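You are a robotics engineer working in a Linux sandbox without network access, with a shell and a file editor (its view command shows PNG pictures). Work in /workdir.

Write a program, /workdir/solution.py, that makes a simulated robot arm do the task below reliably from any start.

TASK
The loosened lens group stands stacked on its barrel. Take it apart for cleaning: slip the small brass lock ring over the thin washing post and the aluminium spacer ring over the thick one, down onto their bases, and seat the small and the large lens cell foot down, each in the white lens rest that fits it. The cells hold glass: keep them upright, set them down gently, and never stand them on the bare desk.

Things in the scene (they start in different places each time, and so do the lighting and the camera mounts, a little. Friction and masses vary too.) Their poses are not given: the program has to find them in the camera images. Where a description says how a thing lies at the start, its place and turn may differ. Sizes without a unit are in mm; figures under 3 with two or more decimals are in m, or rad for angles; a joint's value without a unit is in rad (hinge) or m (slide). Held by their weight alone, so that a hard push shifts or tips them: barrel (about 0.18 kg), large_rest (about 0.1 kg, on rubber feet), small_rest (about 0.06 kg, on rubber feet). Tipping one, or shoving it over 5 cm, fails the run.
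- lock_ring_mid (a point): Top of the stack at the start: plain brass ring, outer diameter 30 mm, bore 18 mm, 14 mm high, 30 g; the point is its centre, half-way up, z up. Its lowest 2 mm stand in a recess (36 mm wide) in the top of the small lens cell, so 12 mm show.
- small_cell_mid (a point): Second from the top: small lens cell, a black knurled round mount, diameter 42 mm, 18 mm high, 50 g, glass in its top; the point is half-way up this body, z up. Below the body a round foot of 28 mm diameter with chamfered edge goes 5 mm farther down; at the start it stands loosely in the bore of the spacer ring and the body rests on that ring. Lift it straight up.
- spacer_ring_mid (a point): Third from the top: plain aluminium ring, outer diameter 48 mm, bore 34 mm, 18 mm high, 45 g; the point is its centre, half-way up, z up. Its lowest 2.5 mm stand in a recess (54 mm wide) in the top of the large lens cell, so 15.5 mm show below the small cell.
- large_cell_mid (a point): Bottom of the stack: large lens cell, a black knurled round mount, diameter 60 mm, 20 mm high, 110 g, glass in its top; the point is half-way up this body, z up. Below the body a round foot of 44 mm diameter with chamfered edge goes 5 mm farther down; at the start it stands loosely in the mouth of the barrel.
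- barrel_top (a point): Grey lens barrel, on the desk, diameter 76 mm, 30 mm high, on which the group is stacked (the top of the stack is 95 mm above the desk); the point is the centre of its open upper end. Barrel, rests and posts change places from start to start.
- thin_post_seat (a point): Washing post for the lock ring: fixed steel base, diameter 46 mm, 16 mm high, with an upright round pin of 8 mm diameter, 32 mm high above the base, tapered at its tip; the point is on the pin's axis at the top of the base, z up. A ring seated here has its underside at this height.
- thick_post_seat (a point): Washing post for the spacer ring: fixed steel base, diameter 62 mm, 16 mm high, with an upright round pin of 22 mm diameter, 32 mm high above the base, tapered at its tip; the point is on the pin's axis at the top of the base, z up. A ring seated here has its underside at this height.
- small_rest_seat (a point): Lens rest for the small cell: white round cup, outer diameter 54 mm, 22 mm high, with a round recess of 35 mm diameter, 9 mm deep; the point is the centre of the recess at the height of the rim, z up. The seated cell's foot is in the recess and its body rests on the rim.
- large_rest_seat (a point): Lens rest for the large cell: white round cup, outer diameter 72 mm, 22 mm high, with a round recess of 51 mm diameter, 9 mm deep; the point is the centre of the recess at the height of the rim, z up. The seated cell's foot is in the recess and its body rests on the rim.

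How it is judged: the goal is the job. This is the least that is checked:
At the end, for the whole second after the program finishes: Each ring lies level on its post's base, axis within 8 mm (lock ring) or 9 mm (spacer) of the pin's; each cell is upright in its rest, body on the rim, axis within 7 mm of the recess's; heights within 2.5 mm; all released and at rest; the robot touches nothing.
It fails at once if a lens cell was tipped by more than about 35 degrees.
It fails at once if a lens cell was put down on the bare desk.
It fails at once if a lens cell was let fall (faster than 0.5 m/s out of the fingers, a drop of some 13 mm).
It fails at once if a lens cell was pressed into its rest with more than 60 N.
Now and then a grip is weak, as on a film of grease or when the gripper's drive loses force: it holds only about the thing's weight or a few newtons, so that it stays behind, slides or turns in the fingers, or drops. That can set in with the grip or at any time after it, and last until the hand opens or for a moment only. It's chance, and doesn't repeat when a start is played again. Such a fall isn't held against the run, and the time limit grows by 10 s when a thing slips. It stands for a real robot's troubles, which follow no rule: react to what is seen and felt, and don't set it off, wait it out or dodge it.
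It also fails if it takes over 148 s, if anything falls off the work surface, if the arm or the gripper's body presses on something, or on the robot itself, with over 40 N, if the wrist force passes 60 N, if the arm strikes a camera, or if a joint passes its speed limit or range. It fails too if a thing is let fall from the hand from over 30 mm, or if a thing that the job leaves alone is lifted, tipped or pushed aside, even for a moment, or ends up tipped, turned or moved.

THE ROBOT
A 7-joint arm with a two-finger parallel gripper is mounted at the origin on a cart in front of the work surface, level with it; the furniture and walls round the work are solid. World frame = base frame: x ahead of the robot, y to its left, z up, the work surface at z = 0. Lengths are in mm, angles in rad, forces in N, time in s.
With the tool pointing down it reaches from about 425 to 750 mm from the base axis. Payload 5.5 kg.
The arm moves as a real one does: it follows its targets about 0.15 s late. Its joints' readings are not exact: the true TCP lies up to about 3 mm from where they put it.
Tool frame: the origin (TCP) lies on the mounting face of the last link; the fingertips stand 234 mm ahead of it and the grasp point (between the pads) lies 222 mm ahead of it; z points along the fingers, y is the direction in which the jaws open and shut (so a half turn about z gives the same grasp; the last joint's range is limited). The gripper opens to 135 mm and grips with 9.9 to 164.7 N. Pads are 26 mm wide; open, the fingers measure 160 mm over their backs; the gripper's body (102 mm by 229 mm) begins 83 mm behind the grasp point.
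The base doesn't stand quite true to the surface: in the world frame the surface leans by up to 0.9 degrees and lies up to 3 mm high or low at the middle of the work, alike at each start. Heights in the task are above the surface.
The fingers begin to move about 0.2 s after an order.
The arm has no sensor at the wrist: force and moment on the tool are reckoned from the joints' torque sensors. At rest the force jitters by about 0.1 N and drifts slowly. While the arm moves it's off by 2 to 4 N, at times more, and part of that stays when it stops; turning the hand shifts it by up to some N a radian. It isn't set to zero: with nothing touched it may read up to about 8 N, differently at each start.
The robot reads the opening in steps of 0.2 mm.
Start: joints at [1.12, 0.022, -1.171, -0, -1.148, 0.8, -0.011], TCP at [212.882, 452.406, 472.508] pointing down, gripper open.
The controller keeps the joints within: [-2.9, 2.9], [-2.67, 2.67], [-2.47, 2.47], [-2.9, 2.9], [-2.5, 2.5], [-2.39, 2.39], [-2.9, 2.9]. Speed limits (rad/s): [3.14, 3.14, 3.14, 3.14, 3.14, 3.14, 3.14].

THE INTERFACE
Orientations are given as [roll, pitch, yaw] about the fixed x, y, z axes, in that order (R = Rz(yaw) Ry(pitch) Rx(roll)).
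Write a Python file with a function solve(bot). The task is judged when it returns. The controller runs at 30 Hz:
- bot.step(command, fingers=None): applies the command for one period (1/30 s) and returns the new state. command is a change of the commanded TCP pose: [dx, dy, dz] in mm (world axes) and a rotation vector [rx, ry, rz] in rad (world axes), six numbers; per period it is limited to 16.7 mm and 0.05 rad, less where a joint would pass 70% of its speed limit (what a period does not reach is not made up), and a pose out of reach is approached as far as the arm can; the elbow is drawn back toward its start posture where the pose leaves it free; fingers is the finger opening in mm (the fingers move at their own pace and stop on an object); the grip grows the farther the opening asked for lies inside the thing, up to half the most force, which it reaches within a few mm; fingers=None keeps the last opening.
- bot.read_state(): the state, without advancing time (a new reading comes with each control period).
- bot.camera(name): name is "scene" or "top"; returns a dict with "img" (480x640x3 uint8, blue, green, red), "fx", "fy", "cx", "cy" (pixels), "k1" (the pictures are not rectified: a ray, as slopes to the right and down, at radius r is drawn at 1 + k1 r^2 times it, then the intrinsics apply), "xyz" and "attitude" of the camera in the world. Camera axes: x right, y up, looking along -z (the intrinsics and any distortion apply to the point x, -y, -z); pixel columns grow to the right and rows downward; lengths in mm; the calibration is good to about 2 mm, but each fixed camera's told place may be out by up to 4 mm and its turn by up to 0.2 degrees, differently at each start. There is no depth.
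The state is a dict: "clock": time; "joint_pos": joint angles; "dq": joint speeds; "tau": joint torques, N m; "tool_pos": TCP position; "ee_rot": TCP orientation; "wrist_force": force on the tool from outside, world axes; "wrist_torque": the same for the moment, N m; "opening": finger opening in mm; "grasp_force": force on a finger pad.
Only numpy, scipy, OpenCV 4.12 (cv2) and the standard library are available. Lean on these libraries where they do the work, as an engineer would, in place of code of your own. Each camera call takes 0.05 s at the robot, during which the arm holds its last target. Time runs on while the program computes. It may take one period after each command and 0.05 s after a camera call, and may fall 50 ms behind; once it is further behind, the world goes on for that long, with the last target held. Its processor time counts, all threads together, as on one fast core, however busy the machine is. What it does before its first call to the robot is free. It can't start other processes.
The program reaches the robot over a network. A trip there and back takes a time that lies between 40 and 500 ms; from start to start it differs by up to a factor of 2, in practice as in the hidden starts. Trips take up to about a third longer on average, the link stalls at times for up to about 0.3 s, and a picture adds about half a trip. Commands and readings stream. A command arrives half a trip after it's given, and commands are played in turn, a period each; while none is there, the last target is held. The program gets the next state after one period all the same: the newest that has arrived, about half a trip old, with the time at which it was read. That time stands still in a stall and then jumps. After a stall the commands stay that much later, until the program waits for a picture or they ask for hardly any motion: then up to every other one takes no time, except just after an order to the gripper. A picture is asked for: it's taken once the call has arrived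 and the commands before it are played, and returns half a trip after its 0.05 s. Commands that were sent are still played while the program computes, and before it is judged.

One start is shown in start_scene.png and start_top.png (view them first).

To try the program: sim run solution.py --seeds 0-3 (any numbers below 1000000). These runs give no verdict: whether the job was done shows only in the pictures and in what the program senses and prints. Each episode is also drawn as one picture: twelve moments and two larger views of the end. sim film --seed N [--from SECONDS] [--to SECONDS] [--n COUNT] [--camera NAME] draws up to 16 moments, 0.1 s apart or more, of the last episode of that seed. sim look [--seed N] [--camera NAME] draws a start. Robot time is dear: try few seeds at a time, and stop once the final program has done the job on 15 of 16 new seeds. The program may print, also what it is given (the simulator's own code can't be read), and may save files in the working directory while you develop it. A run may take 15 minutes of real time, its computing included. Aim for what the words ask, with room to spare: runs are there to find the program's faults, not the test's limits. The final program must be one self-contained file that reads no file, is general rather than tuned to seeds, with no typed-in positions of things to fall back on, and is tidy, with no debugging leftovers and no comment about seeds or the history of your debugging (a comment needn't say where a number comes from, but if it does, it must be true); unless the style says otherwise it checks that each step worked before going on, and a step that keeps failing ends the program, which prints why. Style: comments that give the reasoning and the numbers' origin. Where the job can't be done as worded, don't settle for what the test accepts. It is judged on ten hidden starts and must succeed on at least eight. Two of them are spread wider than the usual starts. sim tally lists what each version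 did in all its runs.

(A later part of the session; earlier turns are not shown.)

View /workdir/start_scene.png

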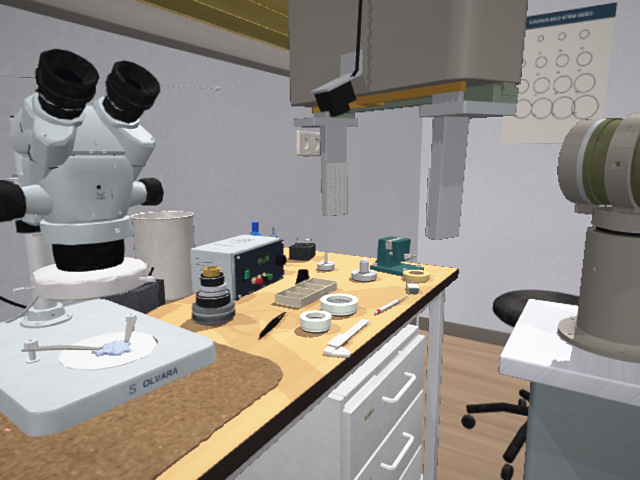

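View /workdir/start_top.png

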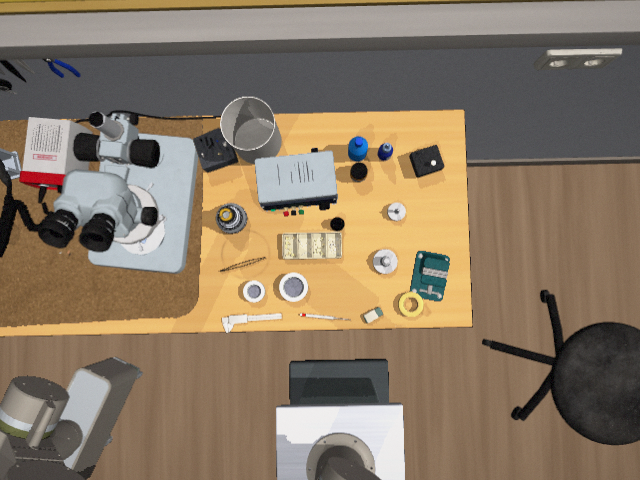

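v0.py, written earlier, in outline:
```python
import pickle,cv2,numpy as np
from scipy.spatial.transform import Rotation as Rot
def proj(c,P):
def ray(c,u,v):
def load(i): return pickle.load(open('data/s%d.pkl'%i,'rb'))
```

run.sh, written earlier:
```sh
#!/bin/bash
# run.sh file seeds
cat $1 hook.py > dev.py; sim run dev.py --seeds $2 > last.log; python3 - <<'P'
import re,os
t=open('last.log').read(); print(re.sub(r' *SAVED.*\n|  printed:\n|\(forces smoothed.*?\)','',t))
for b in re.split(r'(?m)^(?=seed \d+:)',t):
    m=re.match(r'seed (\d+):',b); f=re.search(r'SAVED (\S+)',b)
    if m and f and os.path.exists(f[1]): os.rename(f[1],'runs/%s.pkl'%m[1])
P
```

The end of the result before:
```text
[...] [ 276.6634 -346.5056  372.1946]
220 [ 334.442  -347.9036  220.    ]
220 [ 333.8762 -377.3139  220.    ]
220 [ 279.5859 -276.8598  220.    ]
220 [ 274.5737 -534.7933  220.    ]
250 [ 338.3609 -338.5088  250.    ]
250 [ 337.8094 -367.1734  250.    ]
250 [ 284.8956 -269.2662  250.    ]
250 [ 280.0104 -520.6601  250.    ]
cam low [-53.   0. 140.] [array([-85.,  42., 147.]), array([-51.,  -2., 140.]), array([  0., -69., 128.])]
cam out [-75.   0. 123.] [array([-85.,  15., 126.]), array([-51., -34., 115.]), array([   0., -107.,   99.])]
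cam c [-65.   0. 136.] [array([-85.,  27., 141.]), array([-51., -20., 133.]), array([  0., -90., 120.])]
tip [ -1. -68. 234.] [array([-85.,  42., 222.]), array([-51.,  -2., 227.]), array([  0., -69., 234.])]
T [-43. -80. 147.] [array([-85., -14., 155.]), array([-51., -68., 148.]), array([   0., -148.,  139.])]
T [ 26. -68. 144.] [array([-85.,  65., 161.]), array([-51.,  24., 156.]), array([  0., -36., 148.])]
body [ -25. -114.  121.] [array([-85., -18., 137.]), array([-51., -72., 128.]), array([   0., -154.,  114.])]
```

```bash
cd /workdir; cat > solution.py <<'E'
"""Take the stacked lens group apart: rings onto their posts, cells into their rests.

A cell's foot has 3.5 mm of play in its rest, while the top camera and the arm may
disagree by 10 mm. That error is nearly the same all over the desk, so the program
  1. finds posts, rests and stack in the top picture,
  2. feels for the two fixed pins with the fingers, which ties picture to arm,
  3. for each part: looks, picks it where it is seen, lowers it until it is felt
     to land, and looks again. A part that slipped is found and handled anew.

Units are mm, rad, N and s. Hand positions are those of the point between the
fingertips. The hand always points down; at yaw 0 the jaws shut along world y.
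"""
from collections import deque, namedtuple

import cv2
import numpy as np
from scipy import ndimage
from scipy.optimize import least_squares
from scipy.spatial.transform import Rotation

cv2.setNumThreads(1)


class StepFailed(Exception):
    """A step did not work; the message says why."""


def blue(bgr):
    """White and steel are bright in this channel, the orange desk is not."""
    return np.ascontiguousarray(bgr[..., 0])


def yellow(bgr):
    """High on brass, middling on the desk, zero on anything grey."""
    return bgr[..., 2] - bgr[..., 0]


# Sizes are the task's. A face is the look from above, as bands of (outer radius,
# relative level); the levels and the radii of the glass were read off pictures.
# seat: height on which the part lands; top: overall height; pin: its diameter.
Holder = namedtuple("Holder", "name radius seat top pin face")
THIN_POST = Holder("thin post", 23, 16, 48, 8, ((4, 0.2), (23, 1), (30, 0)))
THICK_POST = Holder("thick post", 31, 16, 48, 22, ((11, 0.5), (31, 1), (38, 0)))
SMALL_REST = Holder("small rest", 27, 22, 22, 0, ((17.5, 0.35), (27, 1), (34, 0)))
LARGE_REST = Holder("large rest", 36, 22, 22, 0, ((25.5, 0.35), (36, 1), (43, 0)))

# stacked: height of the body's underside in the stack, summed from the task's sizes.
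# grip: fingertips above that underside, 2.5 to 3 mm clear of the part below.
# edge: the band whose outer edge is sharpest and is used for the fine fit.
Part = namedtuple("Part", "name diameter height stacked grip holder channel face edge")
LOCK_RING = Part("lock ring", 30, 14, 81, 4.5, THIN_POST,
                 yellow, ((9, 0), (15, 1), (19, 0)), 1)
SMALL_CELL = Part("small cell", 42, 18, 65, 3, SMALL_REST,
                  blue, ((9.5, 1), (21, 0), (23, 0.7)), 0)
SPACER = Part("spacer ring", 48, 18, 47.5, 5, THICK_POST,
              blue, ((17, 0.3), (24, 1), (29, 0)), 1)
LARGE_CELL = Part("large cell", 60, 20, 30, 3, LARGE_REST,
                  blue, ((15, 0.5), (27, 1), (30, 0)), 1)
PARTS = (LOCK_RING, SMALL_CELL, SPACER, LARGE_CELL)
BARREL_RADIUS = 38

RATE = 30                # control periods per second
FINGER_LENGTH = 234      # TCP to fingertips
REACH = (428, 745)       # just inside the arm's reach with the hand down
TRAVEL_SPEED = 400       # with TURN_SPEED, keeps the joints near or below 70 % of their limit
TURN_SPEED = 1.15
CARRY_SPEED = 250
LIFT_SPEED = 160
TOUCH_SPEED = 4          # a landing is reported some 0.35 s late: 1.4 mm, about 15 N
JAW_ROOM = 8             # gap on either side of a part as the fingers pass it
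CLUTTER_HEIGHT = 105     # unknown things count as the power supply (triangulated: 101 mm)
TRAVEL_HEIGHT = 125

# Keep-out discs (x, y, radius) for the gripper's body round the fixed equipment that
# is taller than CLUTTER_HEIGHT, which the top picture cannot tell: microscope, beaker,
# blue bottle. Triangulated from the two cameras; they only steer the choice of yaw.
KEEP_OUT = np.array([(660, 510, 150), (829, 194, 68), (791, -62, 25)])

CELL = 2.0               # mesh of the desk map, a little finer than a pixel (2.5 mm)
GRID = np.stack(np.meshgrid(np.arange(320, 830, CELL), np.arange(-370, 450, CELL),
                            indexing="ij"), axis=-1)


def desk_z(xy):
    """Height of the desk. Its lean is alike at each start; this plane was fitted to
    touches on the posts' bases (residual 0.2 mm). Each run measures the offset anew."""
    return 3.1 - 0.0048 * (xy[..., 0] - 550) - 0.0094 * xy[..., 1]


def distance(a, b):
    return np.linalg.norm(a - b, axis=-1)


def jaw_axis(yaw):
    return np.array([-np.sin(yaw), np.cos(yaw)])


# ---------------------------------------------------------------- seeing

class View:
    """One picture from the top camera, addressed by place and height above the desk."""

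    def __init__(self, shot):
        self.shot = shot
        self.image = shot["img"].astype(np.float32)
        self.eye = np.asarray(shot["xyz"], float)
        self.axes = Rotation.from_euler("xyz", shot["attitude"]).as_matrix()

    def sample(self, xy, height):
        """Colours seen at a 2-D array of places."""
        shot = self.shot
        local = (np.dstack([xy, desk_z(xy) + height]) - self.eye) @ self.axes
        right, down = -local[..., 0] / local[..., 2], local[..., 1] / local[..., 2]
        stretch = 1 + shot["k1"] * (right ** 2 + down ** 2)
        return cv2.remap(self.image, np.float32(shot["cx"] + shot["fx"] * right * stretch),
                         np.float32(shot["cy"] + shot["fy"] * down * stretch), cv2.INTER_LINEAR)

    def along_sight(self, xy, height, new_height):
        """Where a thing seen at (xy, height) is if it really stands at new_height."""
        depth = self.eye[2] - desk_z(xy)
        return self.eye[:2] + (xy - self.eye[:2]) * (depth - new_height) / (depth - height)

    def fit_circle(self, centre, height, radius, channel):
        """Refine a centre to a fraction of a pixel from a bright-to-dark circular edge."""
        angles = np.linspace(0, 2 * np.pi, 72, endpoint=False)
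        spokes = np.c_[np.cos(angles), np.sin(angles)]
        radii = radius + np.arange(-6, 6.1, 0.25)
        for span in (3.5, 2.0):
            profiles = channel(self.sample(centre + spokes[:, None] * radii[:, None], height))
            slope = ndimage.gaussian_filter1d(profiles, 4, axis=1, order=1)
            slope[:, abs(radii - radius) > span] = np.inf
            edge = centre + spokes * radii[slope.argmin(axis=1), None]
            # The robust loss ignores spokes that caught a shadow or a neighbour.
            centre = least_squares(lambda c: distance(edge, c[:2]) - c[2], [*centre, radius],
                                   loss="cauchy", f_scale=0.5).x[:2]
        return centre


def match_face(image, face):
    """Normalised correlation of a desk map with a round face: blind to the lighting."""
    half = int(face[-1][0] / CELL)
    radius = CELL * np.hypot(*np.mgrid[-half:half + 1, -half:half + 1])
    template = np.full_like(radius, face[-1][1])
    for outer, level in face[-2::-1]:
        template += (level - template) * np.clip((outer - radius) / 3 + 0.5, 0, 1)
    disc = radius <= face[-1][0]
    weight = disc / disc.sum()
    template = (template - template[disc].mean()) / template[disc].std()
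    variance = cv2.filter2D(image ** 2, -1, weight) - cv2.filter2D(image, -1, weight) ** 2
    # The floor under the variance keeps faint patterns, like the wood's grain, from scoring.
    return cv2.filter2D(image, -1, template * weight) / np.sqrt(np.maximum(variance, 10 ** 2))


def best_place(score, least, name):
    index = np.unravel_index(score.argmax(), score.shape)
    if score[index] < least:
        raise StepFailed(f"cannot see the {name} (best match {score[index]:.2f})")
    return GRID[index]


def look_up(desk_map, xy):
    indices = np.moveaxis((xy - GRID[0, 0]) / CELL, -1, 0)
    return ndimage.map_coordinates(desk_map, indices, order=0, mode="nearest")


class Scene:
    """What is known of the desk, in the top camera's coordinates."""

    def __init__(self, view):
        colours = view.sample(GRID, 19)      # between the heights of bases and rims
        wood = np.median(colours[::4, ::4], axis=(0, 1))
        # Blue over red tells wood (0) from grey things (255), in light and in shade.
        wood_hue = (wood[0] + 10) / (wood[2] + 10)
        hue = (colours[..., 0] + 10) / (colours[..., 2] + 10)
        grey = 255 * np.clip((hue - wood_hue) / (0.9 - wood_hue), 0, 1)
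        occupied = (grey > 128) | (colours[..., 2] < 0.35 * wood[2])

        self.holders = {}
        for holder in (part.holder for part in PARTS):
            outline = ((holder.radius, 1), (holder.radius + 9, 0))
            score = np.minimum(match_face(blue(colours), holder.face), match_face(grey, outline))
            self.holders[holder] = view.fit_circle(best_place(score, 0.6, holder.name),
                                                   holder.seat, holder.radius, blue)

        # The stack is the one brass ring that is surrounded by grey and black.
        top = LOCK_RING.stacked + LOCK_RING.height
        brass = yellow(view.sample(GRID, top))
        on_grey = cv2.blur(brass, (25, 25)) < 0.7 * yellow(wood)
        self.stack = best_place(match_face(brass, LOCK_RING.face) * on_grey, 0.5, "stack")
        self.stack_height = top

        # Whatever else is on the wood is clutter; things under 14 mm wide lie flat.
        for holder, xy in self.holders.items():
            occupied &= distance(GRID, xy) > holder.radius + 4
        occupied &= distance(GRID, self.stack) > BARREL_RADIUS + 6
        bulky = cv2.morphologyEx(np.uint8(occupied), cv2.MORPH_OPEN, np.ones((7, 7), np.uint8))
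        self.clutter = np.float32(np.where(bulky, CLUTTER_HEIGHT, 10 * occupied))

    def heights(self, margin=0):
        """Map of the greatest height to be reckoned with within margin of each place."""
        heights = self.clutter.copy()
        discs = [(xy, holder.radius, THIN_POST.top) for holder, xy in self.holders.items()]
        for xy, radius, height in discs + [(self.stack, BARREL_RADIUS, self.stack_height)]:
            row, column = np.rint((xy - GRID[0, 0]) / CELL)
            cv2.circle(heights, (int(column), int(row)), round(radius / CELL), height, -1)
        return ndimage.maximum_filter(heights, 2 * round(margin / CELL) + 1)

    def free_spot(self, near):
        """The nearest patch of bare desk in reach with room for a ring and the fingers."""
        radius = distance(GRID, 0)
        free = (self.heights(50) == 0) & (radius > REACH[0]) & (radius < REACH[1])
        return best_place(free / (1 + distance(GRID, near)), 1e-3, "free patch of desk")

    def track_rest(self, view, rest):
        """Rests stand loose: follow an empty one in case it has been nudged."""
        score = match_face(blue(view.sample(GRID, rest.seat)), rest.face)
        near = distance(GRID, self.holders[rest]) < 30
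        self.holders[rest] = view.fit_circle(best_place(score * near, 0.4, rest.name),
                                             rest.seat, rest.radius, blue)

    def find(self, part, view, earlier):
        """Place and underside height of a part that was on the stack in the earlier view.

        All views are taken with the arm at home, so even the shadows are alike: a
        change away from the stack is the part, and no such change means it stayed."""
        top = part.stacked + part.height
        colours = view.sample(GRID, top)
        difference = cv2.absdiff(colours, earlier.sample(GRID, top))
        changed = cv2.cvtColor(difference, cv2.COLOR_RGB2GRAY) > 14    # noise is 2.5 levels
        # Parallax smears the stack, and its shadow is short but not nothing.
        from_stack = distance(GRID, self.stack)
        size = round(part.diameter / CELL)
        share = cv2.blur(np.float32(changed), (size, size))
        score = match_face(part.channel(colours), part.face)
        edge_radius = part.face[part.edge][0]

        home = self.holders[part.holder]
        at_home = look_up(share, view.along_sight(home, part.holder.seat + part.height, top)[None])
        if part is SPACER and at_home[0] > 0.12:
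            # Aluminium on steel leaves only faint outlines, too little to match a face.
            return home, part.holder.seat

        elsewhere = score * (share > 0.15) * (from_stack > 14)
        if elsewhere.max() > 0.5:
            seen = best_place(elsewhere, 0.5, part.name)
            underside = self._support(view, seen, top, part)
            seen = view.along_sight(seen, top, underside + part.height)
        else:
            seen, underside = best_place(score * (from_stack <= 14), 0.4, part.name), part.stacked
        return view.fit_circle(seen, underside + part.height, edge_radius, part.channel), underside

    def _support(self, view, seen, height, part):
        """Height of what a part seen at (seen, height) lies on: holder, stack or desk."""
        supports = [(xy, holder.radius, holder.seat) for holder, xy in self.holders.items()]
        for xy, radius, level in supports + [(self.stack, BARREL_RADIUS - 8, part.stacked)]:
            if distance(view.along_sight(seen, height, level + part.height), xy) < radius:
                return level
        return 0


# ---------------------------------------------------------------- planning

def rectangle(xs, ys):
    return (np.array(xs)[:, None] + 1j * np.array(ys)).ravel()


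def placed(outline, xy, yaw):
    """World places of points of the hand (complex, jaws along imag) for a row of poses."""
    turned = np.exp(1j * np.atleast_1d(yaw))[:, None] * outline
    return np.atleast_2d(xy)[:, None] + np.dstack([turned.real, turned.imag])


# The gripper's body, and the small camera seen to stick out 80 mm on one side.
BODY = np.r_[rectangle([-51, 0, 51], np.linspace(-115, 115, 7)), 80 - 18j, 80 + 18j]


def body_cost(xy, yaw):
    """How far (mm) the body comes within 25 mm of a keep-out disc, at worst."""
    gap = distance(placed(BODY, xy, yaw)[:, :, None], KEEP_OUT[:, :2]) - KEEP_OUT[:, 2]
    return max(0.0, 25 - gap.min())


def crowding_cost(heights, xy, yaw, tip_height, opening, own_radius):
    """Penalty, on body_cost's scale, for a lowered hand that is over its neighbours."""
    backs = opening / 2 + np.array([0, 6, 13, 19])      # fingers are 12.5 mm thick
    fingers = placed(rectangle([-16, -8, 0, 8, 16], np.r_[backs, -backs]), xy, yaw)
    in_the_way = (look_up(heights, fingers) > tip_height) & (distance(fingers, xy) > own_radius)
    # The body begins 95 mm above the tips: it matters only when picking off the desk.
    under_body = look_up(heights, placed(BODY, xy, yaw)) > tip_height + 90
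    return 100 * (in_the_way.mean() + under_body.mean())


def yaws_in_range(xy):
    """The last joint stands at the bearing minus the yaw and ends at 2.9 rad."""
    return np.arctan2(xy[1], xy[0]) + np.arange(-2.55, 2.56, 0.15)


def route(start, goal, bulge=0):
    """A line, bowed sideways by bulge and kept within the arm's reach."""
    t = np.linspace(0, 1, 41)[:, None]
    chord = goal - start
    sideways = np.array([-chord[1], chord[0]]) / max(np.linalg.norm(chord), 1)
    points = start + t * chord + bulge * (1 - (2 * t - 1) ** 4) * sideways
    radius = distance(points, 0)
    ends = radius[[0, -1]]
    return points * (np.clip(radius, min(REACH[0], *ends), max(REACH[1], *ends)) / radius)[:, None]


def arc_length(points):
    return np.r_[0, np.cumsum(distance(points[1:], points[:-1]) + 1e-6)]


def turning_cost(path, start_yaw, yaw):
    """Cost of turning evenly along a path: 1 rad weighs like 3 mm of clearance."""
    arc = arc_length(path)
    return body_cost(path, start_yaw + (yaw - start_yaw) * arc / arc[-1]) + 3 * abs(yaw - start_yaw)


# ---------------------------------------------------------------- moving

class Arm:
    """Keeps the commanded pose, since commands are increments and readings come late."""

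    def __init__(self, bot):
        self.bot = bot
        self.state = bot.read_state()
        self.forces = deque([self.state["wrist_force"]], maxlen=RATE)
        self.goal, self.yaw = self.tip(), self._measured_yaw()
        self.jaws = self.state["opening"]
        self.held = None

    def tip(self):
        turn = Rotation.from_euler("xyz", self.state["ee_rot"])
        return self.state["tool_pos"] + turn.apply([0, 0, FINGER_LENGTH])

    def _measured_yaw(self):
        bearing = np.arctan2(self.state["tool_pos"][1], self.state["tool_pos"][0])
        return bearing + (self.state["ee_rot"][2] - bearing) % (2 * np.pi) - np.pi

    def push(self):
        """Force on the hand above the last second's median, which takes out the drift."""
        return self.forces[-1] - np.median(self.forces, axis=0)

    def step(self, shift=(0, 0, 0), turn=0.0, jaws=None):
        self.state = self.bot.step([*shift, 0, 0, turn], jaws)
        self.forces.append(self.state["wrist_force"])
        self.goal, self.yaw = self.goal + shift, self.yaw + turn
        self.jaws = self.jaws if jaws is None else jaws
        # The jaws are ordered 2 mm inside a held part, and go there once it is gone.
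        if self.held and self.state["opening"] < self.jaws + 0.5 and self.state["grasp_force"] < 1:
            self.held = None
            raise StepFailed("it slipped out of the fingers")

    def wait(self, seconds, until=lambda: False):
        for _ in range(round(seconds * RATE)):
            self.step()
            if until():
                return True
        return False

    def follow(self, points, speed, yaw=None):
        """Run along a path that starts at the commanded place, easing in and out."""
        arc = arc_length(points)
        start_yaw, turn = self.yaw, 0 if yaw is None else yaw - self.yaw
        periods = int(RATE * max(arc[-1] / speed, abs(turn) / TURN_SPEED)) + 1
        pace = np.convolve(np.ones(periods), np.hanning(12)[1:-1])
        for share in np.cumsum(pace) / pace.sum():
            place = np.array([np.interp(share * arc[-1], arc, axis) for axis in points.T])
            self.step(place - self.goal, start_yaw + share * turn - self.yaw)

    def move(self, xy=None, z=None, yaw=None, speed=LIFT_SPEED):
        end = np.r_[self.goal[:2] if xy is None else xy, self.goal[2] if z is None else z]
        self.follow(np.array([self.goal, end]), speed, yaw)

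    def travel(self, path, speed, yaw):
        self.follow(np.c_[path, np.full(len(path), self.goal[2])], speed, yaw)

    def settle(self, tolerance=1.3):
        """Wait for the hand to arrive (joint friction leaves up to 1 mm). What the
        controller cut from a too fast command is not made up, so order that again."""
        def arrived():
            return (distance(self.tip(), self.goal) < tolerance
                    and abs(self._measured_yaw() - self.yaw) < 0.03)

        for _ in range(3):
            if self.wait(1.3, arrived):
                return
            goal, yaw = self.goal, self.yaw
            self.goal, self.yaw = self.tip(), self._measured_yaw()
            self.move(goal[:2], goal[2], yaw, speed=40)
        raise StepFailed("the hand does not get to where it is sent")

    def lower_to_touch(self, lowest, slow_below):
        """Go down until something pushes back; return that height, or None.

        The arm gives about 1 mm per 9 N, so never ordering more than 3.5 mm beyond
        the reading bounds the force, however late the readings are."""
        for _ in range(20 * RATE):
            z = self.tip()[2]
            if self.push()[2] > 4:
                self.step((0, 0, z - self.goal[2]))      # take the pressure off again
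                return z
            if z < lowest + 1:
                return None
            speed, lead = (TOUCH_SPEED, 2.5) if self.goal[2] < slow_below else (10, 3.5)
            room = self.goal[2] - max(lowest, z - lead)
            self.step((0, 0, -np.clip(room, 0, speed / RATE)))
        raise StepFailed("the hand is stuck on its way down")

    def open(self, width):
        self.held = None
        self.step(jaws=width)
        if not self.wait(3, lambda: self.state["opening"] > width - 3):
            raise StepFailed("the fingers do not open")

    def grip(self, part):
        """Shut slowly, so that the part is eased to the middle and not flicked."""
        width = part.diameter - 2      # gives some 40 N on parts that weigh 1 N at most
        while self.jaws > width:
            self.step(jaws=max(width, self.jaws - 25 / RATE))
        gripped = self.wait(1.5, lambda: self.state["grasp_force"] > 8)
        self.wait(0.1)
        if not gripped or abs(self.state["opening"] - part.diameter) > 2.5:
            raise StepFailed(f"no proper grip ({self.state['grasp_force']:.1f} N "
                             f"at {self.state['opening']:.1f} mm)")
        self.held = part

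    def feel_pin(self, diameter):
        """Shut on a fixed pin until one pad touches; return the pin's coordinate along
        the jaws. The gap left gives the distance and the push on the hand the side."""
        axis, wide = jaw_axis(self.yaw), self.jaws
        for _ in range(3):
            for _ in range(6 * RATE):
                if self.state["grasp_force"] > 0.3:
                    break
                # 4 mm of lead is 2 mm per finger, about 20 N on the hand.
                self.step(jaws=max(self.jaws - 11 / RATE, self.state["opening"] - 4, diameter - 2))
            touched = self.state["grasp_force"] > 0.3
            middle, offset = self.tip()[:2] @ axis, max(0, self.state["opening"] - diameter) / 2
            unloaded = np.median(list(self.forces)[-12:], axis=0)
            self.forces.clear()
            self.open(wide)
            push = max((np.array(self.forces) - unloaded)[:, :2] @ axis, key=abs)
            if touched and (abs(push) > 2 or offset < 0.5):
                return middle + np.sign(push) * offset
        raise StepFailed("cannot feel the pin of a post")


# ---------------------------------------------------------------- the job

class Job:
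    def __init__(self, bot):
        self.bot = bot
        self.arm = Arm(bot)
        self.home, self.home_yaw = self.arm.goal, self.arm.yaw
        self.view = View(bot.camera("top"))
        self.scene = Scene(self.view)
        self.marks = []      # (place seen, correction felt in x, y and z) per post

    def to_arm(self, xy, height):
        """Arm coordinates of a place in the picture at a height above the desk."""
        point = np.r_[xy, desk_z(xy) + height]
        if not self.marks:
            return point
        seen, correction = map(np.array, zip(*self.marks))
        # Shift, plus turn and scale as one complex factor. A mark is good to about
        # 0.5 mm and the factor is about 0.003 (0.2 degrees), so it is damped by their
        # ratio, 170 mm: posts that stand close together say little about it.
        spread = (seen - seen.mean(axis=0)) @ [1, 1j]
        factor = np.vdot(spread, correction[:, :2] @ [1, 1j]) / (np.vdot(spread, spread) + 170 ** 2)
        extra = factor * ((xy - seen.mean(axis=0)) @ [1, 1j])
        return point + correction.mean(axis=0) + [extra.real, extra.imag, 0]

    def rise(self):
        if self.arm.goal[2] < TRAVEL_HEIGHT - 1:
            self.arm.move(z=TRAVEL_HEIGHT)

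    def fly(self, goal, yaw):
        """Take the empty hand to a point above everything, sloping to its height."""
        self.rise()
        path = route(self.arm.goal[:2], goal[:2])
        self.arm.follow(np.c_[path, np.linspace(self.arm.goal[2], goal[2], len(path))],
                        TRAVEL_SPEED, yaw)

    def look(self):
        self.fly(self.home, self.home_yaw)
        self.arm.settle(tolerance=4)
        self.view = View(self.bot.camera("top"))

    def probing_yaws(self, post, opening):
        """Two yaws, 50 to 70 degrees apart, between which the hand can turn at a post."""
        xy, heights = self.scene.holders[post], self.scene.heights()
        path, yaws = route(self.arm.goal[:2], xy), yaws_in_range(xy)
        there = [3 * body_cost(xy, yaw)
                 + crowding_cost(heights, xy, yaw, post.seat, opening, post.radius + 4)
                 for yaw in yaws]
        getting_there = [turning_cost(path, self.arm.yaw, yaw) for yaw in yaws]
        options = [(getting_there[i] + max(there[min(i, j):max(i, j) + 1]) - 2 * abs(i - j), i, j)
                   for i in range(len(yaws)) for j in range(len(yaws)) if 6 <= abs(i - j) <= 8]
        return yaws[list(min(options)[1:])]

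    def calibrate_on(self, post):
        """Feel where a post really is: its pin along two directions, then its base."""
        arm, xy = self.arm, self.scene.holders[post]
        # The task's errors add up to 14 mm; after the first post a few mm are left.
        doubt = 7 if self.marks else 14
        expected = self.to_arm(xy, post.seat)
        yaws = self.probing_yaws(post, post.pin + 2 * doubt)
        self.rise()
        arm.step(jaws=post.pin + 2 * doubt)
        self.fly(np.r_[expected[:2], TRAVEL_HEIGHT], yaws[0])
        arm.settle(tolerance=3)
        arm.move(z=expected[2] + 8)
        arm.settle()
        first = arm.feel_pin(post.pin)
        arm.move(yaw=yaws[1])
        arm.settle()
        second = arm.feel_pin(post.pin)
        centre = np.linalg.solve([jaw_axis(yaw) for yaw in yaws], [first, second])

        arm.move(centre, expected[2] + 4)
        arm.step(jaws=post.pin + 14)      # both fingertips over the base
        arm.settle()
        base = arm.lower_to_touch(expected[2] - 7, slow_below=np.inf)
        if base is None:
            raise StepFailed(f"cannot feel the base of the {post.name}")
        self.marks.append((xy, np.r_[centre - xy, base - desk_z(xy) - post.seat]))

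    def pick(self, part, xy, underside):
        """Grip a part; return how high the fingertips are above its underside."""
        arm, heights = self.arm, self.scene.heights()
        goal = self.to_arm(xy, underside + part.grip)
        opening = part.diameter + 2 * JAW_ROOM
        path = route(arm.goal[:2], goal[:2])
        own_radius = BARREL_RADIUS + 8 if underside else 0
        yaw = min(yaws_in_range(xy), key=lambda yaw: (
            turning_cost(path, arm.yaw, yaw) + 3 * body_cost(xy, yaw)
            + crowding_cost(heights, xy, yaw, underside + part.grip, opening, own_radius)))
        arm.step(jaws=opening)
        self.fly(np.r_[goal[:2], TRAVEL_HEIGHT], yaw)
        arm.settle(tolerance=3)
        if underside == part.stacked and distance(xy, self.scene.stack) < 7:
            arm.move(z=goal[2], speed=100)
            arm.settle()
        else:
            # A part that slipped may lie askew or on something: feel the way down.
            arm.move(z=goal[2] + part.height + 10)
            arm.settle()
            blocked = arm.lower_to_touch(goal[2] - 0.5, slow_below=goal[2])
            if blocked is not None:
                arm.move(z=blocked + 2)
        arm.grip(part)
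        return part.grip + arm.tip()[2] - goal[2]

    def carry(self, part, xy, tip_height, own_radius):
        """Lift the held part straight up and take it over xy, for setting down there.

        Glass is best carried low and over bare desk, so the route bows round clutter
        and runs just above what is left under the part and the fingers."""
        arm, goal = self.arm, self.to_arm(xy, 0)
        heights, beneath = self.scene.heights(), self.scene.heights(part.diameter / 2 + 20)

        def route_cost(path):
            return np.diff(arc_length(path)) @ (1 + look_up(beneath, path[1:]) / 20)

        path = min((route(arm.goal[:2], goal[:2], bulge) for bulge in range(-240, 241, 30)),
                   key=route_cost)
        yaw = min(yaws_in_range(xy), key=lambda yaw: (
            turning_cost(path, arm.yaw, yaw) + 3 * body_cost(xy, yaw)
            + crowding_cost(heights, xy, yaw, tip_height, part.diameter + 12, own_radius)))
        # A foot hangs 8 mm below the tips; the rest is for a part that has slid down.
        arm.move(z=(desk_z(path) + look_up(beneath, path)).max() + 28, speed=80)
        arm.settle(tolerance=8)
        arm.travel(path, CARRY_SPEED, yaw)

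    def set_down(self, part, landing):
        """Lower the held part until it lands, which should be with the tips at landing.
        Return how much too early that was; None if the fingers slid on past it."""
        self.arm.settle()
        # The tips stop before they would reach the underside's level themselves.
        touch = self.arm.lower_to_touch(landing - part.grip, slow_below=landing + 3)
        return None if touch is None else touch - landing

    def release(self, part):
        self.arm.wait(0.15)
        self.arm.open(max(part.diameter + 12, self.arm.state["opening"] + 4))

    def transfer(self, part, xy, underside):
        """One try at bringing a part from where it lies onto its holder."""
        arm, holder = self.arm, part.holder
        target = self.scene.holders[holder]
        grip = self.pick(part, xy, underside)
        landing = self.to_arm(target, holder.seat + grip)
        if holder.pin and distance(xy, target) < 8:
            # It is round its pin already and only has to be felt to lie on the base.
            arm.move(z=arm.goal[2] + 5, speed=30)
        else:
            self.carry(part, target, holder.seat + grip, holder.radius + 4)
            # Stop 9 mm above the first possible touch, on the pin's tip or a 5 mm foot.
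            arm.settle(tolerance=8)
            arm.move(z=landing[2] + max(holder.top - holder.seat, 5) + 9, speed=100)
        early = self.set_down(part, landing[2])

        if holder.pin and early is not None and early > 20:
            # Shifted or turned in the fingers. Let go here, it would fall off the pin.
            spot = self.scene.free_spot(target)
            self.carry(part, spot, grip, 0)
            on_desk = self.to_arm(spot, grip)[2]
            arm.move(z=on_desk + 20, speed=100)
            self.set_down(part, on_desk)
            raise StepFailed("it would not go over the pin and was laid aside to grip it anew")
        # A foot on the rim lands 5 mm early; good landings are within 1 mm.
        if early is None or abs(early) > 2:
            raise StepFailed("it was not felt to land at the height of its seat")
        self.release(part)

    def take_off(self, part):
        """Try until the part has been both felt and seen to be on its holder."""
        scene, holder, earlier = self.scene, part.holder, self.view
        scene.stack_height = part.stacked + 3      # the rim of the recess it stands in
        xy, underside = scene.find(part, self.view, earlier)
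        scene.stack = xy
        for _ in range(4):
            if not holder.pin and distance(xy, scene.holders[holder]) > part.diameter:
                scene.track_rest(self.view, holder)
            fault = None
            try:
                self.transfer(part, xy, underside)
            except StepFailed as error:
                fault = error
                self.arm.held = None
                self.release(part)
            self.look()
            xy, underside = scene.find(part, self.view, earlier)
            # The play is 3.5 mm in a rest and up to 6 mm on a pin; the picture adds 1 mm.
            miss = distance(xy, scene.holders[holder])
            if not fault and miss < (7 if holder.pin else 5):
                print(f"{part.name}: on the {holder.name} at {self.arm.state['clock']:.0f} s")
                return
            print(f"{part.name}: {fault or 'not seen in place'}; "
                  f"it lies {miss:.0f} mm from the {holder.name}")
        raise StepFailed(f"the {part.name} is not on the {holder.name} after four tries")

    def run(self):
        posts = sorted((THICK_POST, THIN_POST),
                       key=lambda post: distance(self.scene.holders[post], self.home[:2]))
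        for post in posts:
            self.calibrate_on(post)
        self.rise()
        for part in PARTS:
            self.take_off(part)


def solve(bot):
    try:
        Job(bot).run()
    except StepFailed as error:
        print(f"Stopped: {error}")
    else:
        print("Done: all four parts are in place.")
E
cat > off.py <<'E'
import solution as S, pickle, time, glob, numpy as np, cv2
from solution import *
from v0 import load
np.set_printoptions(precision=1,suppress=True)
bp=S.best_place
def best(score,least,name):
    p=bp(score,least,name); print('%s %.2f/%.2f'%(name[:7],score.max(),(score*(distance(GRID,p)>30)).max()),end=' '); return p
S.best_place=best
H=[]
for i in range(20):
    t=time.time(); v=View(load(i)['top'][0]); s=Scene(v); print(s.find(LOCK_RING,v,v)[0],'%.2fs'%(time.time()-t)); H.append(s.heights()[::-1,::-1]*2+30*(s.heights()[::-1,::-1]>0))
cv2.imwrite('o.png',np.uint8(np.vstack([np.hstack(H[i:i+4]) for i in range(0,20,4)])))
for n in (6,7,12,13):
    L,P=pickle.load(open('runs/%d.pkl'%n,'rb')); T=[View(p) for p in P if p['name']=='top']; s=Scene(T[0]);print()
    for k,p in enumerate(PARTS):
        xy,u=s.find(p,T[k],T[k]); print(xy,u,end=' ; '); s.stack=xy
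        xy,u=s.find(p,T[k+1],T[k]); print(xy-s.holders[p.holder],u)
E
python3 off.py
```

View /workdir/o.png

```text
thin po 0.92/0.57 small r 0.97/0.64 thick p 0.87/0.71 large r 0.96/0.39 stack 0.92/0.44 lock ri 0.92/-0.00 [460.3 199.2] 0.19s
thin po 0.92/0.65 small r 0.96/0.68 thick p 0.86/0.69 large r 0.95/0.39 stack 0.94/0.41 lock ri 0.94/-0.00 [556.6 210.3] 0.18s
thin po 0.86/0.55 small r 0.92/0.56 thick p 0.79/0.72 large r 0.92/0.44 stack 0.96/0.45 lock ri 0.96/-0.00 [454.2  36. ] 0.17s
thin po 0.92/0.57 small r 0.94/0.67 thick p 0.89/0.69 large r 0.96/0.39 stack 0.93/0.43 lock ri 0.93/-0.00 [533.9 -91.9] 0.18s
thin po 0.90/0.67 small r 0.97/0.63 thick p 0.85/0.72 large r 0.95/0.36 stack 0.94/0.43 lock ri 0.94/-0.00 [447.7  79.7] 0.18s
thin po 0.92/0.59 small r 0.94/0.64 thick p 0.86/0.71 large r 0.92/0.42 stack 0.91/0.43 lock ri 0.91/-0.00 [467.6 -85. ] 0.18s
thin po 0.90/0.57 small r 0.94/0.66 thick p 0.86/0.72 large r 0.93/0.37 stack 0.90/0.45 lock ri 0.90/-0.00 [ 540.8 -125.1] 0.18s
thin po 0.87/0.55 small r 0.95/0.64 thick p 0.84/0.72 large r 0.97/0.40 stack 0.92/0.41 lock ri 0.92/-0.00 [464.4 -66.5] 0.18s
thin po 0.93/0.58 small r 0.94/0.65 thick p 0.90/0.71 large r 0.92/0.41 stack 0.93/0.49 lock ri 0.93/-0.00 [486.1 258.5] 0.18s
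thin po 0.89/0.56 small r 0.94/0.67 thick p 0.87/0.71 large r 0.91/0.35 stack 0.92/0.41 lock ri 0.92/0.00 [457.1 138. ] 0.18s
thin po 0.93/0.56 small r 0.95/0.66 thick p 0.87/0.70 large r 0.96/0.38 stack 0.90/0.41 lock ri 0.90/-0.00 [509.2 268.2] 0.18s
thin po 0.90/0.64 small r 0.93/0.57 thick p 0.82/0.72 large r 0.94/0.34 stack 0.95/0.39 lock ri 0.95/-0.00 [ 658.5 -102. ] 0.19s
thin po 0.94/0.56 small r 0.95/0.67 thick p 0.89/0.70 large r 0.96/0.42 stack 0.93/0.45 lock ri 0.93/-0.00 [ 651.8 -184.2] 0.19s
thin po 0.93/0.57 small r 0.96/0.69 thick p 0.91/0.72 large r 0.96/0.42 stack 0.87/0.42 lock ri 0.87/-0.00 [493.4 -79. ] 0.19s
thin po 0.92/0.56 small r 0.94/0.64 thick p 0.82/0.71 large r 0.96/0.41 stack 0.91/0.45 lock ri 0.91/-0.00 [525.  264.9] 0.20s
thin po 0.91/0.58 small r 0.95/0.63 thick p 0.83/0.69 large r 0.91/0.41 stack 0.90/0.42 lock ri 0.90/-0.00 [599.1 258.5] 0.19s
thin po 0.90/0.59 small r 0.92/0.66 thick p 0.86/0.73 large r 0.96/0.37 stack 0.92/0.41 lock ri 0.92/-0.00 [443.2  -1.7] 0.20s
thin po 0.92/0.67 small r 0.94/0.66 thick p 0.84/0.69 large r 0.97/0.39 stack 0.90/0.42 lock ri 0.90/-0.00 [466.7 -41.3] 0.19s
thin po 0.92/0.56 small r 0.96/0.65 thick p 0.85/0.71 large r 0.96/0.40 stack 0.90/0.44 lock ri 0.90/-0.00 [647.2 249.8] 0.19s
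thin po 0.90/0.57 small r 0.95/0.68 thick p 0.87/0.71 large r 0.96/0.41 stack 0.87/0.42 lock ri 0.87/-0.00 [505.  -96.9] 0.19s
thin po 0.90/0.57 small r 0.93/0.66 thick p 0.86/0.72 large r 0.93/0.37 stack 0.90/0.46 
lock ri 0.90/-0.00 [ 540.8 -125.1] 81 ; lock ri 0.84/0.20 [-0.4  0.3] 16
small c 0.85/0.00 [ 540.4 -125.4] 65 ; small c 0.83/0.28 [-1.3  0.5] 22
spacer  0.78/-0.00 [ 539.7 -126.6] 47.5 ; [0. 0.] 16
large c 0.91/-0.00 [ 539.6 -124.7] 30 ; large c 0.88/0.24 [-1.2 -1. ] 22
thin po 0.87/0.55 small r 0.95/0.64 thick p 0.84/0.72 large r 0.97/0.40 stack 0.92/0.41 
lock ri 0.92/-0.00 [464.4 -66.6] 81 ; lock ri 0.81/0.29 [-1.2 -0.2] 16
small c 0.83/0.00 [462.5 -66.2] 65 ; small c 0.79/0.46 [-2.2  1. ] 22
spacer  0.78/-0.00 [465.5 -65.1] 47.5 ; [0. 0.] 16
large c 0.94/-0.00 [464.5 -66.5] 30 ; large c 0.87/0.15 [-0.4  0.5] 22
thin po 0.94/0.56 small r 0.95/0.67 thick p 0.89/0.70 large r 0.96/0.42 stack 0.93/0.45 
lock ri 0.93/-0.00 [ 651.8 -184.2] 81 ; lock ri 0.83/0.32 [ 2.5 -0.4] 16
small c 0.79/0.00 [ 651.9 -184.1] 65 ; small c 0.82/0.28 [ 2.3 -0.2] 22
spacer  0.82/-0.00 [ 651.7 -185.9] 47.5 ; [0. 0.] 16
large c 0.93/-0.00 [ 652.4 -185.4] 30 ; large c 0.87/0.27 [ 1.8 -0.7] 22
thin po 0.93/0.58 small r 0.96/0.69 thick p 0.91/0.72 large r 0.96/0.42 stack 0.87/0.42 
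lock ri 0.87/-0.00 [493.5 -79. ] 81 ; lock ri 0.88/0.30 [ 1.  -0.8] 16
small c 0.85/0.00 [493.4 -80.1] 65 ; small c 0.82/0.26 [0.5 0.4] 22
spacer  0.86/-0.00 [492.4 -81.4] 47.5 ; [0. 0.] 16
large c 0.90/-0.00 [492.8 -81. ] 30 ; large c 0.91/0.41 [-0.9 -0.9] 22
```

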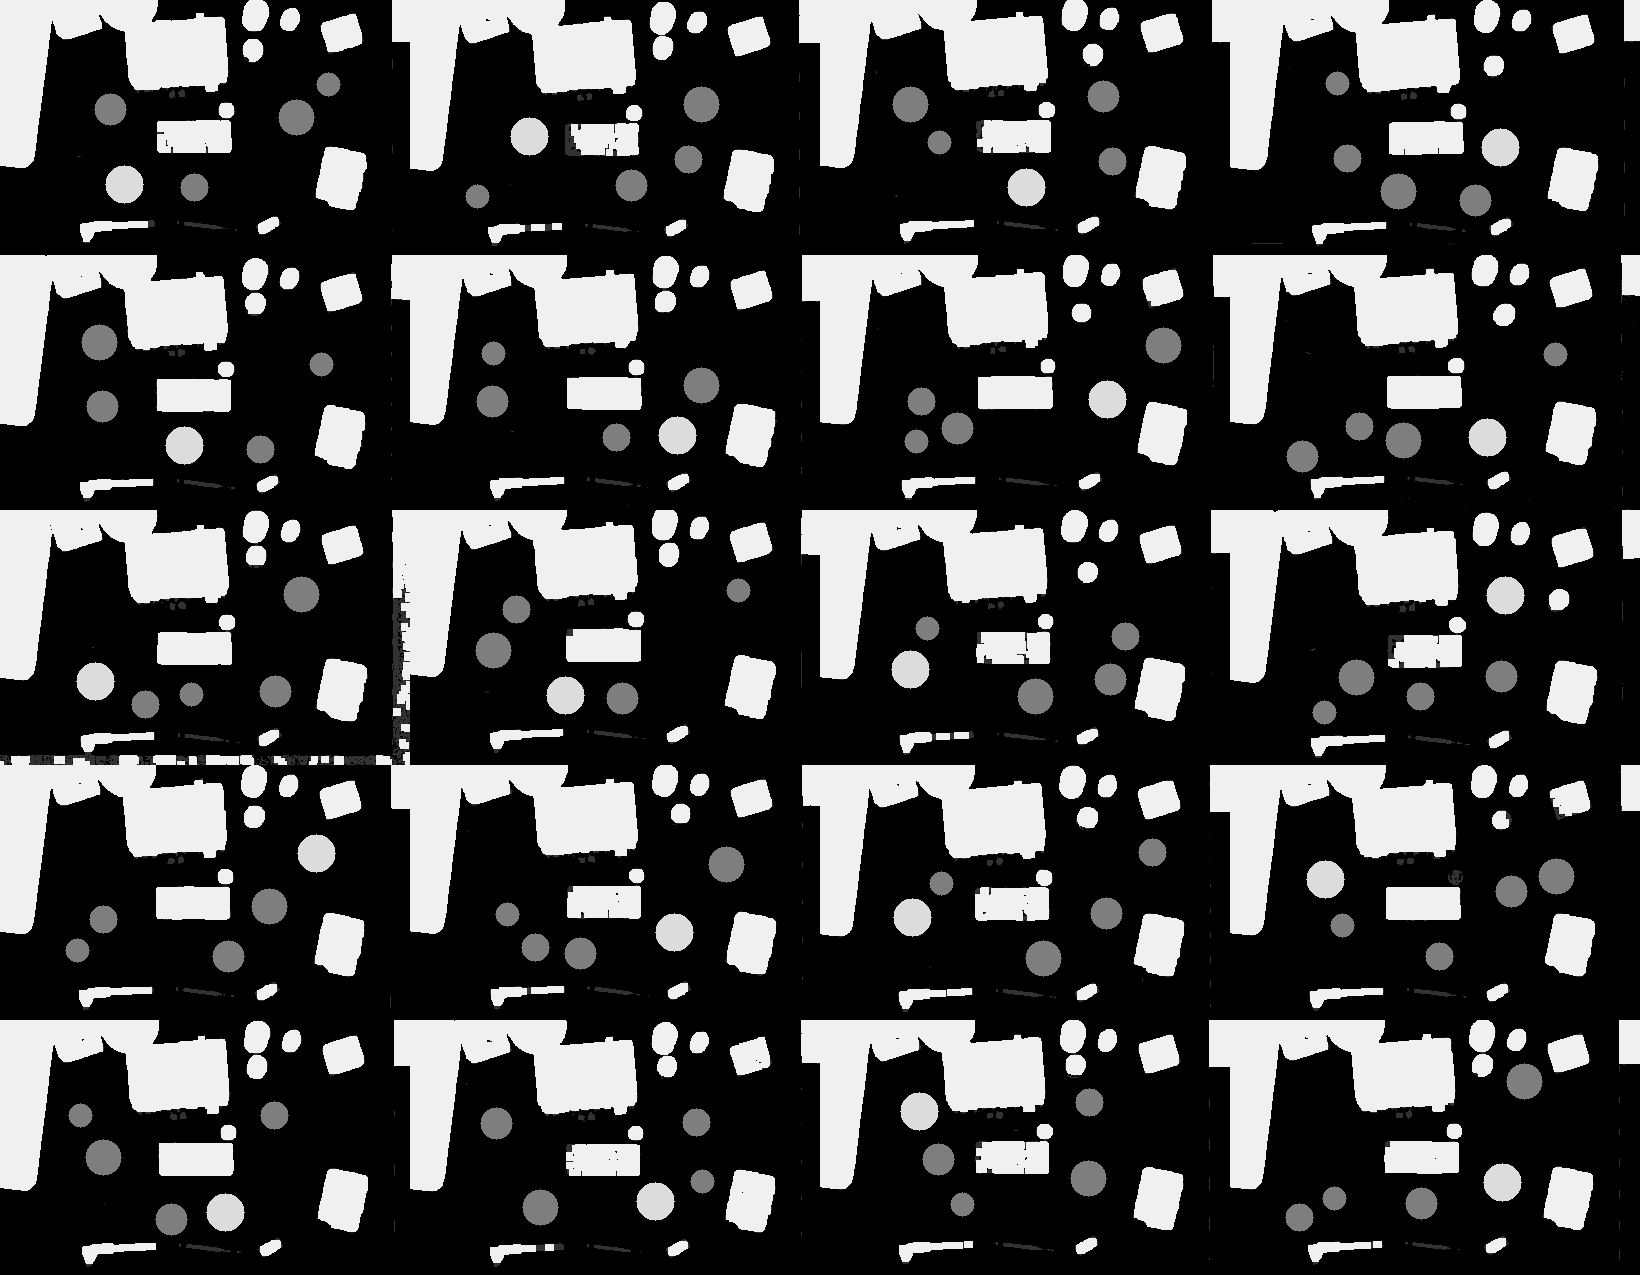

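```bash
cd /workdir; python3 - <<'E'
t=open('solution.py').read()
def rep(a,b):
    global t
    assert t.count(a)==1,a; t=t.replace(a,b)
rep("(colours[..., 2] < 0.35 * wood[2])","(colours[..., 2] < 0.42 * wood[2])")
rep("""        self.holders = {}
        for holder in (part.holder for part in PARTS):
""","""        # The most distinctive first: the small rest could pass for the thick post.
        self.holders = {}
        for holder in (LARGE_REST, SMALL_REST, THIN_POST, THICK_POST):
""")
rep("""match_face(grey, outline))
""","""match_face(grey, outline))
            for taken in self.holders.values():
                score[distance(GRID, taken) < 40] = 0
""")
a=t.index("        # Parallax smears"); b=t.index("    def _support")
t=t[:a]+'''        size = round(part.diameter / CELL)
        share_changed = cv2.blur(np.float32(changed), (size, size))
        score = match_face(part.channel(colours), part.face)
        home = self.holders[part.holder]
        on_holder = distance(GRID, view.along_sight(home, part.holder.seat + part.height, top)) < 14
        on_stack = distance(GRID, self.stack) < 14
        moved = score * (share_changed > 0.12) * ~on_stack

        # Aluminium on steel leaves only faint outlines: enough for a change, not for a fit.
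        if part is SPACER and share_changed[on_holder].mean() > 0.12 and moved[~on_holder].max() < 0.5:
            return home, part.holder.seat
        if moved.max() >= 0.5:
            seen = best_place(moved, 0.5, part.name)
            underside = self._support(view, seen, top, part)
            seen = view.along_sight(seen, top, underside + part.height)
        else:
            seen, underside = best_place(score * on_stack, 0.4, part.name), part.stacked
        edge_radius = part.face[part.edge][0]
        return view.fit_circle(seen, underside + part.height, edge_radius, part.channel), underside

'''+t[b:]
open('solution.py','w').write(t)
E
cat >> hook.py <<'E'
np.set_printoptions(precision=1,suppress=True)
def _trace(c,n,f):
    o=getattr(c,n)
    def w(s,*a,**k):
        r=o(s,*a,**k); m=f(s,a,r)
        if m: print(m,end=' | ')
        return r
    setattr(c,n,w)
_trace(Job,'calibrate_on',lambda s,a,r:'cal %s %s t%.0f\n'%(*s.marks[-1],s.arm.state['clock']))
_trace(Job,'set_down',lambda s,a,r:'early %s grip %.0f'%(r and round(r,1),s.arm.state['grasp_force']))
_trace(Scene,'find',lambda s,a,r:a[1] is not a[2] and 'seen %s %s'%(r[0]-s.holders[a[0].holder],r[1]))
E
./run.sh solution.py 2-5
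```

```text
seed 2: ran (95.98 s, 0.23 s of it while the program computed)
  peaks : {'wrist_N': 34.38, 'joint_speed': 0.45}
    cal [543.  210.9] [-5.1 -0.6 -0.1] t15
     | cal [ 635.  -117.5] [-4.3 -0.1  0. ] t28
     | early -0.5 grip 22 | seen [ 0.8 -0.4] 16 | lock ring: on the thin post at 45 s
    early 0.1 grip 48 | seen [-0.  -0.2] 22 | small cell: on the small rest at 59 s
    early 0.1 grip 30 | seen [0. 0.] 16 | spacer ring: on the thick post at 76 s
    early 0.9 grip 53 | seen [ 0.9 -0. ] 22 | large cell: on the large rest at 94 s
    Done: all four parts are in place.
seed 3: ran (93.53 s, 0.23 s of it while the program computed)
  peaks : {'wrist_N': 26.5, 'joint_speed': 0.36}
    cal [662.7 233.8] [-0.9  4.3 -0.1] t13
     | cal [427.5 -42.8] [-1.2  5.2 -0.1] t26
     | early -0.5 grip 25 | seen [ 1.4 -0.8] 16 | lock ring: on the thin post at 44 s
    early -0.2 grip 49 | seen [ 0.8 -0.9] 22 | small cell: on the small rest at 59 s
    early -0.1 grip 26 | seen [0. 0.] 16 | spacer ring: on the thick post at 77 s
    early 0.3 grip 54 | seen [ 1.1 -0.2] 22 | large cell: on the large rest at 92 s
    Done: all four parts are in place.
seed 4: ran (104.83 s, 0.21 s of it while the program computed)
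  peaks : {'wrist_N': 16.52, 'joint_speed': 0.49}
    cal [526.4 244.6] [ 1.7  0.2 -0.1] t16
     | cal [ 611.  -194.7] [4.5 0.1 0. ] t28
     | early -0.3 grip 21 | seen [-0.2  1.8] 16 | lock ring: on the thin post at 48 s
    seen [  6.9 150.7] 65 | small cell: it slipped out of the fingers; it lies 151 mm from the small rest
    early -0.0 grip 45 | seen [ 0.4 -0.3] 22 | small cell: on the small rest at 70 s
    early 0.1 grip 48 | seen [0. 0.] 16 | spacer ring: on the thick post at 87 s
    early 0.5 grip 49 | seen [-0.  -0.7] 22 | large cell: on the large rest at 103 s
    Done: all four parts are in place.
seed 5: stopped at 44.18 s: the arm or the gripper's body pressed on something with over 40 N (gripper body/arm wrist3 on microscope_c0) (44.18 s, 0.14 s of it while the program computed)
  peaks : {'wrist_N': 43.04, 'joint_speed': 0.5}
    cal [536.8 284. ] [-1.1  1.   0.1] t15
     | cal [632.3 282.7] [-0.8  1.7 -0.2] t26
     | early -0.4 grip 34 |seed 2 drawn, picture: /workdir/pics/film_29_2.png
seed 3 drawn, picture: /workdir/pics/film_29_3.png
seed 4 drawn, picture: /workdir/pics/film_29_4.png
seed 5 drawn, picture: /workdir/pics/film_29_5.png
4 run
```

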